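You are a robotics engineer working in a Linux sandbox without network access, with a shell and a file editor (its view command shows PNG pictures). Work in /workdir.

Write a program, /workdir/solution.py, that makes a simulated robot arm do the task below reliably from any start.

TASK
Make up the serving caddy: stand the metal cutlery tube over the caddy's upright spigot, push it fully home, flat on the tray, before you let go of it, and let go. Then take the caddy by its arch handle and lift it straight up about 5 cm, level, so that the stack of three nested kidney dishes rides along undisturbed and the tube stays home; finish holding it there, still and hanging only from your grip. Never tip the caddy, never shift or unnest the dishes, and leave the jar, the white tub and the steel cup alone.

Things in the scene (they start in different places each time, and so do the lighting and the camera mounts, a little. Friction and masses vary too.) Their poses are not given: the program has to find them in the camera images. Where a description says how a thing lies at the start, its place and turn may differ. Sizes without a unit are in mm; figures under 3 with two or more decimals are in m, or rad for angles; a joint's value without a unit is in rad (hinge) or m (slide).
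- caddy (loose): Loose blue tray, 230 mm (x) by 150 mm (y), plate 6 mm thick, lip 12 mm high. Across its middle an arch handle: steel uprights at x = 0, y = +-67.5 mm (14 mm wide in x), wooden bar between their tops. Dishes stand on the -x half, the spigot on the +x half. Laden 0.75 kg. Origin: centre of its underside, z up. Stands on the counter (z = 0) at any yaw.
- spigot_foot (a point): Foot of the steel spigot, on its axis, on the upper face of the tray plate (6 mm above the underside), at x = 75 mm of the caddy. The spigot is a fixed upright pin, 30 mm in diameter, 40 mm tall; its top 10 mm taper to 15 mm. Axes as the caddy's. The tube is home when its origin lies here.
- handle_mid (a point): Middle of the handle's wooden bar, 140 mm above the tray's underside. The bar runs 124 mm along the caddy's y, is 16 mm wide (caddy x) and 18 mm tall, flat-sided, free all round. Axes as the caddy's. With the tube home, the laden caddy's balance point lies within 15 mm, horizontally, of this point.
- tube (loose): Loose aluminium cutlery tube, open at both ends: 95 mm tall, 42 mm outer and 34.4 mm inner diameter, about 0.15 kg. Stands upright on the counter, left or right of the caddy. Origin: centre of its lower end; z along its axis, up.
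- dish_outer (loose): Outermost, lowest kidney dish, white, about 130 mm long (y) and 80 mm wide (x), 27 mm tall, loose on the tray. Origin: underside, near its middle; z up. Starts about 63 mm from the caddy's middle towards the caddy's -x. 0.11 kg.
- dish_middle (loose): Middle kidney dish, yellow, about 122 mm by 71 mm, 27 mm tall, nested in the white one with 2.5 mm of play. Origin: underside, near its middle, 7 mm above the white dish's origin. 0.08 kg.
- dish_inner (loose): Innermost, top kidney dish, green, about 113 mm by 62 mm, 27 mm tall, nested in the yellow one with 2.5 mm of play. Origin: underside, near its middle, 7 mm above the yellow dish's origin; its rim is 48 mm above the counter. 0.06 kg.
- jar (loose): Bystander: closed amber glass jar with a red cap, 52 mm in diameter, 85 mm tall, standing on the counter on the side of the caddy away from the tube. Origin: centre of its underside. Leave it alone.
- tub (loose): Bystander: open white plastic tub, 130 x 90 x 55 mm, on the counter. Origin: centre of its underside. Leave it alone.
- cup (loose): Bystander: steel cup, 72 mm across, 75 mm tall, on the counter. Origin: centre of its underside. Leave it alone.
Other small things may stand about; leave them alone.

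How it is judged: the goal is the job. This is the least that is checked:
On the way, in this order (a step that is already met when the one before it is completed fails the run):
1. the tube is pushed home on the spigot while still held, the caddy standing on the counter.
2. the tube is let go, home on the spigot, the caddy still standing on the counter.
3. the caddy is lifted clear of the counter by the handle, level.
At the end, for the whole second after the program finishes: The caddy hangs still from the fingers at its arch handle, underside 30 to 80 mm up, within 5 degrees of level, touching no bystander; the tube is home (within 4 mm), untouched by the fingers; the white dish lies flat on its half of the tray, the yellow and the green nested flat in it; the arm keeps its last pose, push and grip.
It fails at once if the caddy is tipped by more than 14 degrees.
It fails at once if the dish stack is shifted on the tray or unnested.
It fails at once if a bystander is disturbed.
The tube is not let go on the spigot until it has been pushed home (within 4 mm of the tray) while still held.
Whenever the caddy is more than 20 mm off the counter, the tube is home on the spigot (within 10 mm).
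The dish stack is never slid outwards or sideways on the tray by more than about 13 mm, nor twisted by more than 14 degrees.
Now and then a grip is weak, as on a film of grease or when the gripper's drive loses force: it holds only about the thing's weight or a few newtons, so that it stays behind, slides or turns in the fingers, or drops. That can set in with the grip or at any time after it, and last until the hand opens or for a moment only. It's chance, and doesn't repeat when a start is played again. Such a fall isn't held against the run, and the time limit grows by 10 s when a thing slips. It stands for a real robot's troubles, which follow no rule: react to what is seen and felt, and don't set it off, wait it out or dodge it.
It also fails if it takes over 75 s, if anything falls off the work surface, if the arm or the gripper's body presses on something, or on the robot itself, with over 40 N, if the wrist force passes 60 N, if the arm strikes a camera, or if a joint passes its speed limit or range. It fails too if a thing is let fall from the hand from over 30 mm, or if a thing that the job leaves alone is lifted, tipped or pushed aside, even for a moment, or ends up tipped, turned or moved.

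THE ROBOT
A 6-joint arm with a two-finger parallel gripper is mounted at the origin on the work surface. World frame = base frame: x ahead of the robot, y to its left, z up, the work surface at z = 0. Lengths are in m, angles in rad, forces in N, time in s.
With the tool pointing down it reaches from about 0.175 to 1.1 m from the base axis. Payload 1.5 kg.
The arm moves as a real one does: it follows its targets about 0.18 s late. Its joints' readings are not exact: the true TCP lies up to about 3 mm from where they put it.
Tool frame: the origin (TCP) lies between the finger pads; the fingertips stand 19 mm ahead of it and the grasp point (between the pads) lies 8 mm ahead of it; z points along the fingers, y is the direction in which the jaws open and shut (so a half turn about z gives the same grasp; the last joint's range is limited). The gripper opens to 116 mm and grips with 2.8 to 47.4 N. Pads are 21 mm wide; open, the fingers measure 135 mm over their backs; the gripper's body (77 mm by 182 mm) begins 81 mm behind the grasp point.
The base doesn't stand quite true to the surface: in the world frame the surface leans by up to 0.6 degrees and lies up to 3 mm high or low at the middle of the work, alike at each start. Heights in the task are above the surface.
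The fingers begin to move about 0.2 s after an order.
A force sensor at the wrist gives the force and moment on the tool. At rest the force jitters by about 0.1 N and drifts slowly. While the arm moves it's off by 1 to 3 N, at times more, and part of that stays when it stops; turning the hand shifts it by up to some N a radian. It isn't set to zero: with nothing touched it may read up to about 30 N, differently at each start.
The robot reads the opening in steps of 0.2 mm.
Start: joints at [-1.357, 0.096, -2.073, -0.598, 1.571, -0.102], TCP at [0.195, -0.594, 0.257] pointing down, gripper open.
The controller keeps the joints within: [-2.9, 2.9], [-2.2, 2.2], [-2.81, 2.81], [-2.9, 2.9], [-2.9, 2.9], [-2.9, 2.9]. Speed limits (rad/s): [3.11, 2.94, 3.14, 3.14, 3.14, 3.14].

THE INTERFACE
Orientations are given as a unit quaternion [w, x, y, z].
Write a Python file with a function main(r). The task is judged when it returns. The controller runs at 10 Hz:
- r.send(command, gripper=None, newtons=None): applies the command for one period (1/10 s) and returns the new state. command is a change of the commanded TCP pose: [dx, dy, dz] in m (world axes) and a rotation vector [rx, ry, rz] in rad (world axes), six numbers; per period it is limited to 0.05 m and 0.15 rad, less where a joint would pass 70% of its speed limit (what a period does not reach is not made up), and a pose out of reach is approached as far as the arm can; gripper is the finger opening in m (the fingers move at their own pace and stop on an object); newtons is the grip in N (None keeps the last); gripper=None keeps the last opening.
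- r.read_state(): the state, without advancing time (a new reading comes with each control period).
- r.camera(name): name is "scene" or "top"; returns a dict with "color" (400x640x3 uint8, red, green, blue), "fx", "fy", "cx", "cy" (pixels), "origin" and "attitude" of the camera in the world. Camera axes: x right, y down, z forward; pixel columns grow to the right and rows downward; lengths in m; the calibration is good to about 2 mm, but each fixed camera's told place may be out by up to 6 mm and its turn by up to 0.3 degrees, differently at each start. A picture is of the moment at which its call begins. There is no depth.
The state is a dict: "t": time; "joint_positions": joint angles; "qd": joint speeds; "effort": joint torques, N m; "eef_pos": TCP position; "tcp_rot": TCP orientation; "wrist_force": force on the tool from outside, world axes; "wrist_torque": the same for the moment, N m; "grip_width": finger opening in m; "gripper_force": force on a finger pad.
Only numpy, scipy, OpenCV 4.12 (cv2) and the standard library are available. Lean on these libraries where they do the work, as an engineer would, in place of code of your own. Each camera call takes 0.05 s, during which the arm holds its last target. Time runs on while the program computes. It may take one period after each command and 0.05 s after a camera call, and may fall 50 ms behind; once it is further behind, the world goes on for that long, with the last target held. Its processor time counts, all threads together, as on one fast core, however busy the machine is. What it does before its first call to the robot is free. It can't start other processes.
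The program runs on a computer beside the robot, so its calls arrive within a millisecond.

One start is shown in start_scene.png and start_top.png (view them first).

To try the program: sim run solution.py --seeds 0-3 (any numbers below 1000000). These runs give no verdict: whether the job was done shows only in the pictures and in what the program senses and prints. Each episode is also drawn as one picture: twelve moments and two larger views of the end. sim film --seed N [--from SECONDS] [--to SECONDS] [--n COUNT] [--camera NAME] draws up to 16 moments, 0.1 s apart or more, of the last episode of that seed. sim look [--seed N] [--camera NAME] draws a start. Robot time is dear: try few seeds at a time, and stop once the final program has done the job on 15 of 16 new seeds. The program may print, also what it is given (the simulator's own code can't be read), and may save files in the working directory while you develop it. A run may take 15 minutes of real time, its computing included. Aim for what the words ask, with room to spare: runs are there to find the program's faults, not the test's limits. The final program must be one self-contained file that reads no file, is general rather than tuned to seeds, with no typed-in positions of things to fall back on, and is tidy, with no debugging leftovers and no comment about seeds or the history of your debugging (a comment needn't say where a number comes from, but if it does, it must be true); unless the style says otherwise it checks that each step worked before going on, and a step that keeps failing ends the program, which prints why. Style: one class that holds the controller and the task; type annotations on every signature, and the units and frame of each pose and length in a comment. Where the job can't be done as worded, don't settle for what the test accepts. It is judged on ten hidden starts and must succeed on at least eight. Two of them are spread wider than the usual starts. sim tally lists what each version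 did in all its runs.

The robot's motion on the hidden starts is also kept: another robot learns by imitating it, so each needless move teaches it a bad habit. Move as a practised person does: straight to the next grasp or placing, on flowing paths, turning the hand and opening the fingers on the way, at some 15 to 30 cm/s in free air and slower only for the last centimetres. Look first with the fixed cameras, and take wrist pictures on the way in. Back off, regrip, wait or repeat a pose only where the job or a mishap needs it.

View /workdir/start_scene.png

View /workdir/start_top.png

```bash
cd /workdir; ls -la; sim --help; sim run --help; sim look --help; sim film --help; python3 -V; nproc
```

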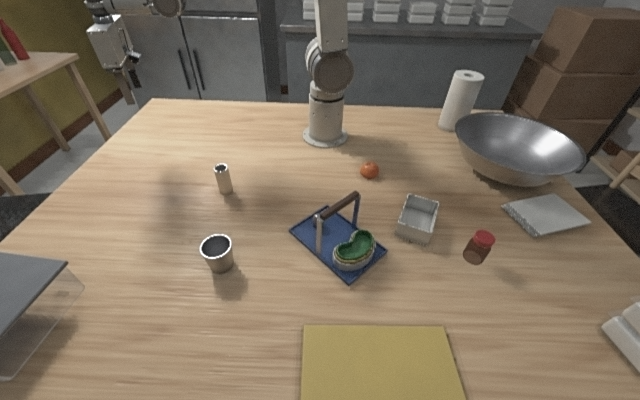

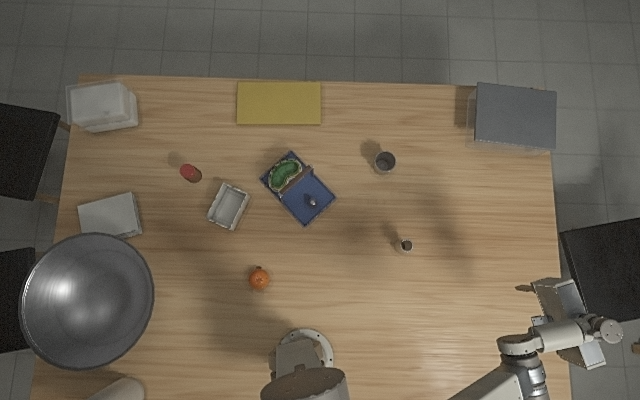

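```text
total 680
drwxr-xr-x  3 agent agent   4096 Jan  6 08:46 .
drwxr-xr-x 23 root  root    4096 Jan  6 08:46 ..
drwxr-xr-x  2 agent agent   4096 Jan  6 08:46 pics
-rw-r--r--  1 agent agent 343154 Jan  1  1970 start_scene.png
-rw-r--r--  1 agent agent 337705 Jan  1  1970 start_top.png
usage: sim [-h] {run,look,film,tally} ...

positional arguments:
  {run,look,film,tally}

options:
  -h, --help            show this help message and exit
usage: sim run [-h] [--seeds SEEDS] [--film] program

positional arguments:
  program

options:
  -h, --help     show this help message and exit
  --seeds SEEDS
  --film
usage: sim look [-h] [--seed SEED] [--camera CAMERA]

options:
  -h, --help       show this help message and exit
  --seed SEED
  --camera CAMERA
usage: sim film [-h] [--seed SEED] [--from START] [--to STOP] [--n N]
                [--camera CAMERA]

options:
  -h, --help       show this help message and exit
  --seed SEED
  --from START
  --to STOP
  --n N
  --camera CAMERA
Python 3.13.15
4
```

```bash
cd /workdir; mkdir -p data; cat > grab.py <<'E'
import numpy as np, pickle, time, os
def main(r):
    s=r.read_state()
    d={'state':s}
    for n in ('scene','top'):
        d[n]=[r.camera(n) for _ in range(3)]
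    k=len([f for f in os.listdir('data') if f.startswith('g')])
    pickle.dump(d,open('data/g%d_%d.pkl'%(k,int(time.time()*1000)%100000),'wb'))
    print(k,s)
    for n in ('scene','top'):
        print({a:b for a,b in d[n][0].items() if a!='color'})
    try: print(r.camera('wrist').keys())
    except Exception as e: print(e)
E
time sim run grab.py --seeds 0-3; ls data pics
```

```text
seed 0: ran (1.6 s)
  peaks (forces smoothed over 0.04 s; joint_speed as a share of its limit): {'wrist_N': 0.02, 'joint_speed': 0.0}
  printed:
    1 {'t': 0.0, 'joint_positions': array([-1.35649716,  0.0960209 , -2.0738307 , -0.59747679,  1.57080402,
           -0.10250283]), 'qd': array([ 5.77275096e-04, -3.35886390e-04, -1.04909910e-03, -5.18414123e-04,
           -1.00924042e-03,  4.82209292e-06]), 'effort': array([-1.51462140e-01, -2.07859143e+01,  1.63148428e+01, -2.37126288e+00,
           -9.38894147e-03,  4.48836563e-03]), 'eef_pos': array([ 0.19458154, -0.59346991,  0.25668043]), 'tcp_rot': array([-5.28892639e-04,  8.09792715e-01, -5.86715550e-01, -5.85818363e-04]), 'wrist_force': array([  5.94507956,  11.52886785, -19.31738678]), 'wrist_torque': array([ 0.38452069, -0.0163263 ,  0.10973989]), 'gripper_force': 0.0, 'grip_width': 0.11603}
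    {'fx': 293.7451845140821, 'fy': 293.7451845140821, 'cx': 318.53235161093517, 'cy': 196.92025684489704, 'origin': array([1.04799884, 0.00141199, 0.66314338]), 'attitude': array([-0.26547151,  0.64059083,  0.66715118, -0.27217193])}
    {'fx': 368.4620532832733, 'fy': 368.4620532832733, 'cx': 320.6406587786499, 'cy': 193.19477656563078, 'origin': array([ 0.30290126, -0.02760868,  1.2304556 ]), 'attitude': array([ 0.06142559, -0.70182972,  0.7068535 , -0.06340403])}
    cameras: scene, top
seed 1: ran (1.6 s)
  peaks (forces smoothed over 0.04 s; joint_speed as a share of its limit): {'wrist_N': 0.02, 'joint_speed': 0.0}
  printed:
    2 {'t': 0.0, 'joint_positions': array([-1.35649586,  0.09602208, -2.07383251, -0.59747808,  1.57080439,
           -0.1024994 ]), 'qd': array([-9.67730484e-05,  1.39270542e-04, -9.05336247e-04, -1.53307959e-04,
            8.66425162e-04,  8.55316059e-04]), 'effort': array([-1.49006366e-01, -2.08007643e+01,  1.63204477e+01, -2.36958109e+00,
            3.12513904e-03,  1.05043416e-02]), 'eef_pos': array([ 0.19458224, -0.593469  ,  0.25667886]), 'tcp_rot': array([-5.29596152e-04,  8.09792088e-01, -5.86716413e-01, -5.86333344e-04]), 'wrist_force': array([  1.74513677, -10.91777857,  -4.97927906]), 'wrist_torque': array([ 3.71115874e-02, -8.44197561e-05,  2.93215532e-02]), 'gripper_force': 0.0, 'grip_width': 0.11603}
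    {'fx': 293.7451845140821, 'fy': 293.7451845140821, 'cx': 318.53235161093517, 'cy': 196.92025684489704, 'origin': array([ 1.05112342, -0.02001897,  0.62480396]), 'attitude': array([-0.28369879,  0.65378863,  0.6455595 , -0.27446011])}
    {'fx': 368.4620532832733, 'fy': 368.4620532832733, 'cx': 320.6406587786499, 'cy': 193.19477656563078, 'origin': array([ 0.2852141 , -0.01702672,  1.25135833]), 'attitude': array([ 0.0661895 , -0.69691902,  0.71115577, -0.06465517])}
    cameras: scene, top
seed 2: ran (1.6 s)
  peaks (forces smoothed over 0.04 s; joint_speed as a share of its limit): {'wrist_N': 0.02, 'joint_speed': 0.0}
  printed:
    3 {'t': 0.0, 'joint_positions': array([-1.35649411,  0.09602213, -2.07383167, -0.59747691,  1.57080298,
           -0.10249836]), 'qd': array([-0.00021833, -0.0004693 ,  0.00054687,  0.00023894,  0.00039412,
           -0.0007119 ]), 'effort': array([-1.51421458e-01, -2.08107467e+01,  1.63144002e+01, -2.37148864e+00,
           -8.36136758e-03, -8.19894512e-03]), 'eef_pos': array([ 0.19458301, -0.59346888,  0.25667912]), 'tcp_rot': array([-5.29196255e-04,  8.09792295e-01, -5.86716127e-01, -5.86945799e-04]), 'wrist_force': array([ -0.44358252,  -4.22039481, -16.55822462]), 'wrist_torque': array([ 0.08768889, -0.25020609,  0.06300838]), 'gripper_force': 0.0, 'grip_width': 0.11603}
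    {'fx': 293.7451845140821, 'fy': 293.7451845140821, 'cx': 318.53235161093517, 'cy': 196.92025684489704, 'origin': array([1.06742931, 0.00756257, 0.6490771 ]), 'attitude': array([-0.26027027,  0.63752417,  0.66665803, -0.28528827])}
    {'fx': 368.4620532832733, 'fy': 368.4620532832733, 'cx': 320.6406587786499, 'cy': 193.19477656563078, 'origin': array([ 2.96597260e-01, -6.90163813e-05,  1.25675860e+00]), 'attitude': array([-0.05431911,  0.71002544, -0.69825559,  0.07316035])}
    cameras: scene, top
seed 3: ran (1.6 s)
  peaks (forces smoothed over 0.04 s; joint_speed as a share of its limit): {'wrist_N': 0.02, 'joint_speed': 0.0}
  printed:
    0 {'t': 0.0, 'joint_positions': array([-1.35649537,  0.0960219 , -2.07383297, -0.59747706,  1.57080613,
           -0.10250008]), 'qd': array([-3.78848247e-04,  4.54459681e-04,  3.36916585e-05,  4.32973717e-04,
           -3.89051819e-04, -4.83000545e-04]), 'effort': array([-1.60899748e-01, -2.08275181e+01,  1.63118489e+01, -2.35878358e+00,
           -3.01742311e-03, -1.66548020e-03]), 'eef_pos': array([ 0.19458282, -0.59346838,  0.25667854]), 'tcp_rot': array([-5.30677938e-04,  8.09792431e-01, -5.86715939e-01, -5.86234315e-04]), 'wrist_force': array([ 5.41948714, -0.05931586,  0.43281769]), 'wrist_torque': array([-0.01282807, -0.06847407,  0.05071209]), 'gripper_force': 0.0, 'grip_width': 0.11603}
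    {'fx': 293.7451845140821, 'fy': 293.7451845140821, 'cx': 318.53235161093517, 'cy': 196.92025684489704, 'origin': array([ 1.06664214, -0.00787759,  0.65035216]), 'attitude': array([-0.26556644,  0.64342799,  0.66181387, -0.27834743])}
    {'fx': 368.4620532832733, 'fy': 368.4620532832733, 'cx': 320.6406587786499, 'cy': 193.19477656563078, 'origin': array([ 0.3096186 , -0.01686683,  1.25778893]), 'attitude': array([-0.05596399,  0.71309043, -0.69702254,  0.05029557])}
    cameras: scene, top
4 run
data:
g0_4498.pkl
g1_4821.pkl
g2_4898.pkl
g3_6648.pkl

pics:

real	0m23.796s
user	0m0.078s
sys	0m0.035s
```

```bash
cd /workdir; cat > show.py <<'E'
import pickle,glob,cv2,numpy as np
fs=sorted(glob.glob('data/g*.pkl'))
rows=[]
for f in fs:
    d=pickle.load(open(f,'rb'))
    rows.append(np.hstack([d['scene'][0]['color'],d['top'][0]['color']]))
    a=np.array([c['color'] for c in d['top']]).astype(float); print(f,a.std(0).mean(), d['top'][0]['origin'],d['top'][1]['origin'])
cv2.imwrite('m.png',np.vstack(rows)[...,::-1])
E
python3 show.py; sim tally
```

View /workdir/m.png

```text
data/g0_4498.pkl 1.634078644939217 [ 0.3096186  -0.01686683  1.25778893] [ 0.3096186  -0.01686683  1.25778893]
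data/g1_4821.pkl 1.4954317302910773 [ 0.30290126 -0.02760868  1.2304556 ] [ 0.30290126 -0.02760868  1.2304556 ]
data/g2_4898.pkl 1.5353168330805587 [ 0.2852141  -0.01702672  1.25135833] [ 0.2852141  -0.01702672  1.25135833]
data/g3_6648.pkl 1.6265044558362602 [ 2.96597260e-01 -6.90163813e-05  1.25675860e+00] [ 2.96597260e-01 -6.90163813e-05  1.25675860e+00]
version 1, grab.py: 4 runs, on seeds 0-3; peak wrist force 0 N, highest fall 0 mm, largest shift of a thing to be left alone 0 mm
The program as it stands hasn't run.
```

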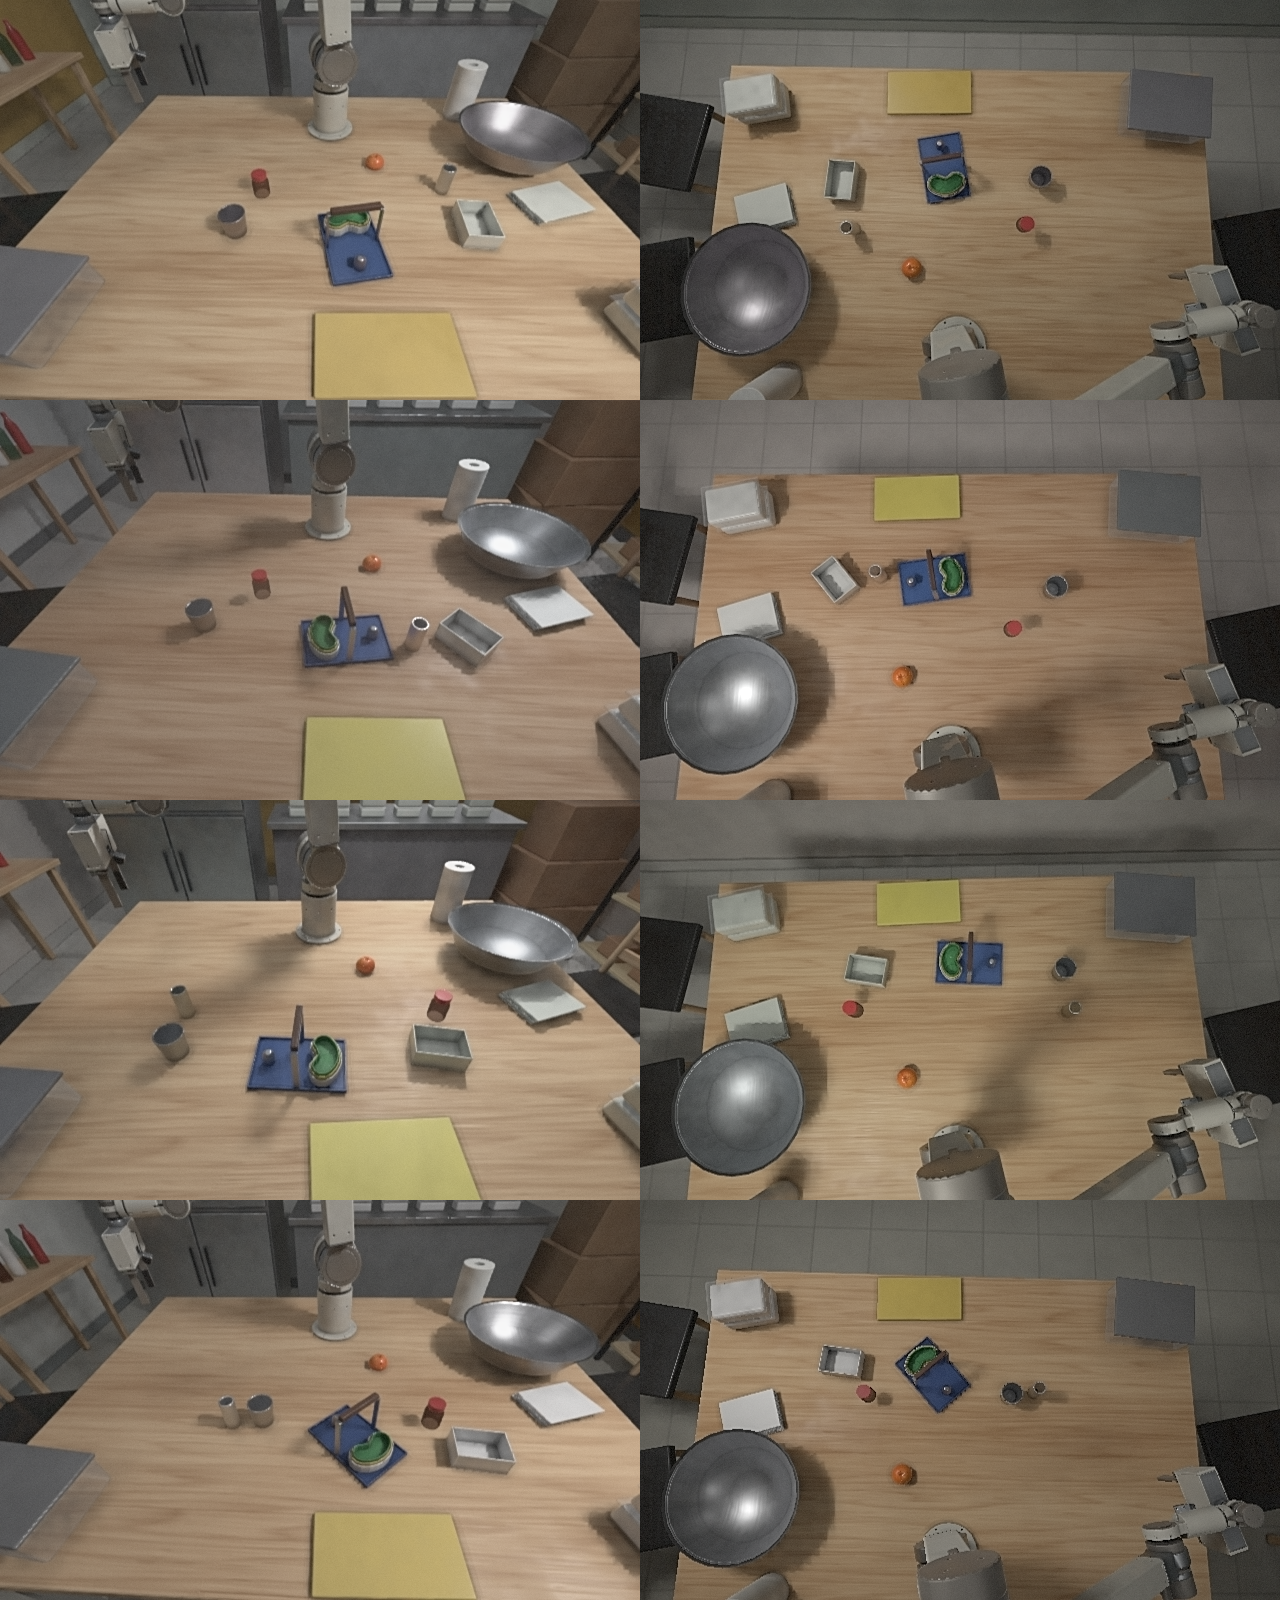

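```bash
cd /workdir; cat > grab.py <<'E'
import numpy as np, pickle, time, os
def main(r):
    d={'state':r.read_state()}
    for n in ('scene','top'):
        d[n]=[r.camera(n) for _ in range(2)]
    k='%08d'%int(d['top'][0]['origin'][0]*1e7)
    pickle.dump(d,open('data/h%s.pkl'%k,'wb'))
    print(k)
E
sim run grab.py --seeds 4-23 > grab.log; python3 - <<'E'
import re,os,glob
t=open('grab.log').read()
for s,k in re.findall(r'seed (\d+):.*?printed:\s+(\d+)',t,re.S):
    os.rename('data/h%s.pkl'%k,'data/s%03d.pkl'%int(s))
for g,s in ((0,3),(1,0),(2,1),(3,2)):
    os.rename(glob.glob('data/g%d_*'%g)[0],'data/s%03d.pkl'%s)
E
ls data
cat > show.py <<'E'
import pickle,glob,cv2,numpy as np
fs=sorted(glob.glob('data/s*.pkl'))
T=[];S=[]
for f in fs:
    d=pickle.load(open(f,'rb'))
    T.append(d['top'][0]['color'][90:310,130:490].copy());S.append(d['scene'][0]['color'][130:330,130:530].copy())
    for im in (T[-1],S[-1]): cv2.putText(im,f[6:9],(2,12),0,.5,(255,0,0))
for n,A in (('t',T),('s',S)):
    cv2.imwrite(n+'.png',np.vstack([np.hstack(A[i:i+4]) for i in range(0,24,4)])[...,::-1])
E
python3 show.py
```

View /workdir/t.png

View /workdir/s.png

```text
s000.pkl
s001.pkl
s002.pkl
s003.pkl
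s004.pkl
s005.pkl
s006.pkl
s007.pkl
s008.pkl
s009.pkl
s010.pkl
s011.pkl
s012.pkl
s013.pkl
s014.pkl
s015.pkl
s016.pkl
s017.pkl
s018.pkl
s019.pkl
s020.pkl
s021.pkl
s022.pkl
s023.pkl
```

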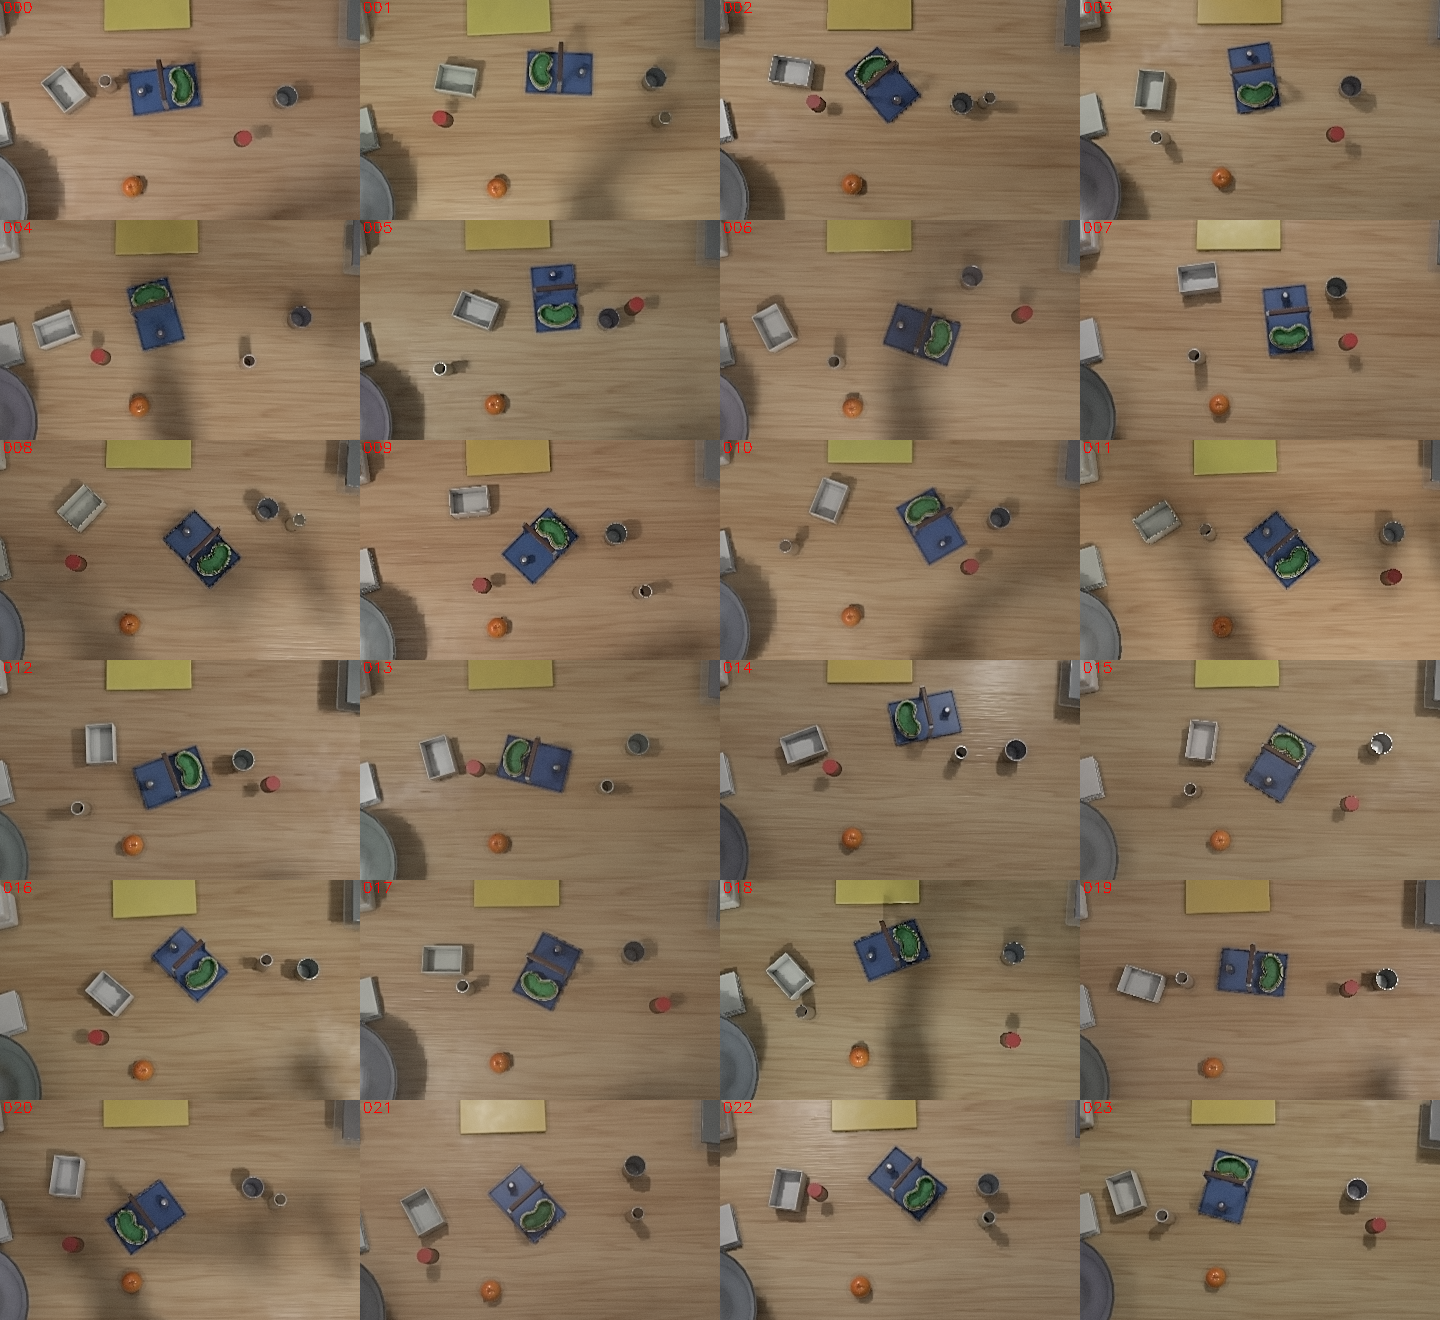

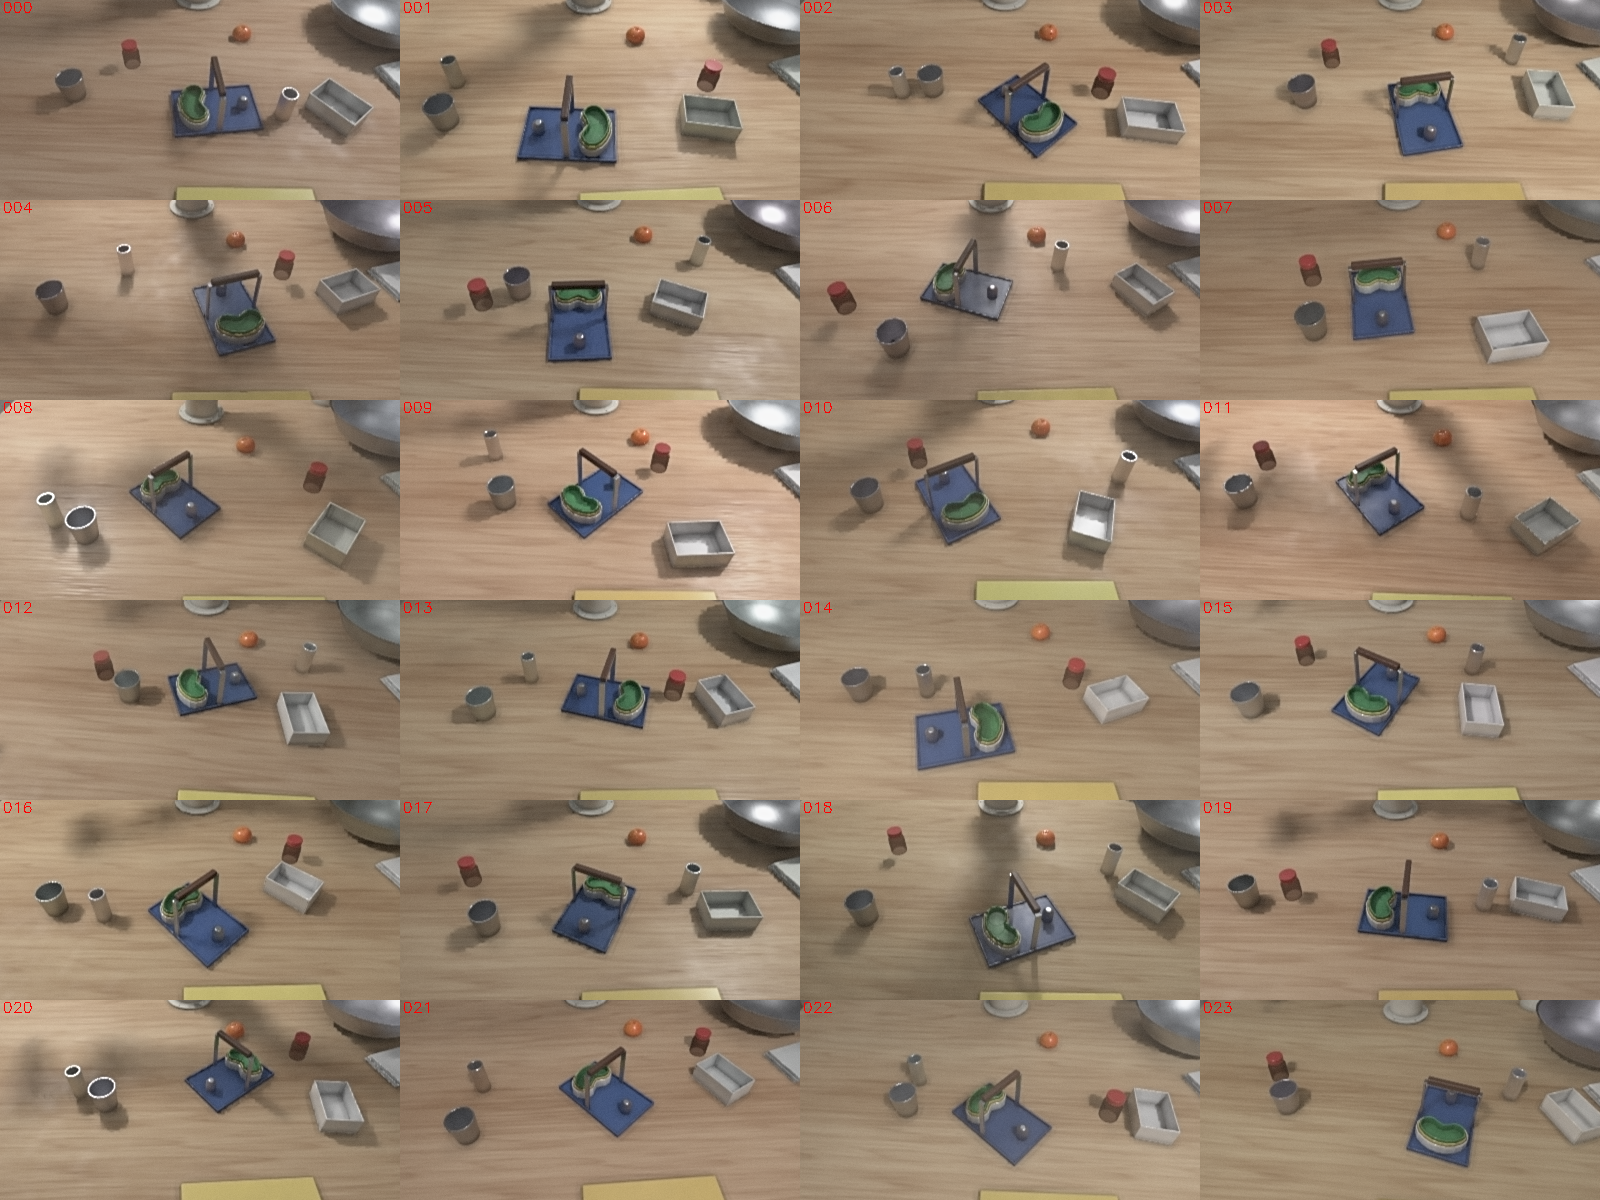

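```bash
cd /workdir; cat > z.py <<'E'
import pickle,cv2,numpy as np
R=[]
for s,(a,b),(c,e) in ((0,(140,200),(170,280)),(8,(150,280),(190,160)),(14,(100,280),(180,230))):
    d=pickle.load(open('data/s%03d.pkl'%s,'rb'))
    t=np.mean([x['color'] for x in d['top']],0).astype('uint8')[a:a+100,b:b+160]
    u=np.mean([x['color'] for x in d['scene']],0).astype('uint8')[c+10:c+130,e:e+192]
    R.append(np.hstack([cv2.resize(x,(800,500),interpolation=cv2.INTER_NEAREST) for x in (t,u)]))
cv2.imwrite('m.png',np.vstack(R)[...,::-1])
E
python3 z.py
```

View /workdir/m.png

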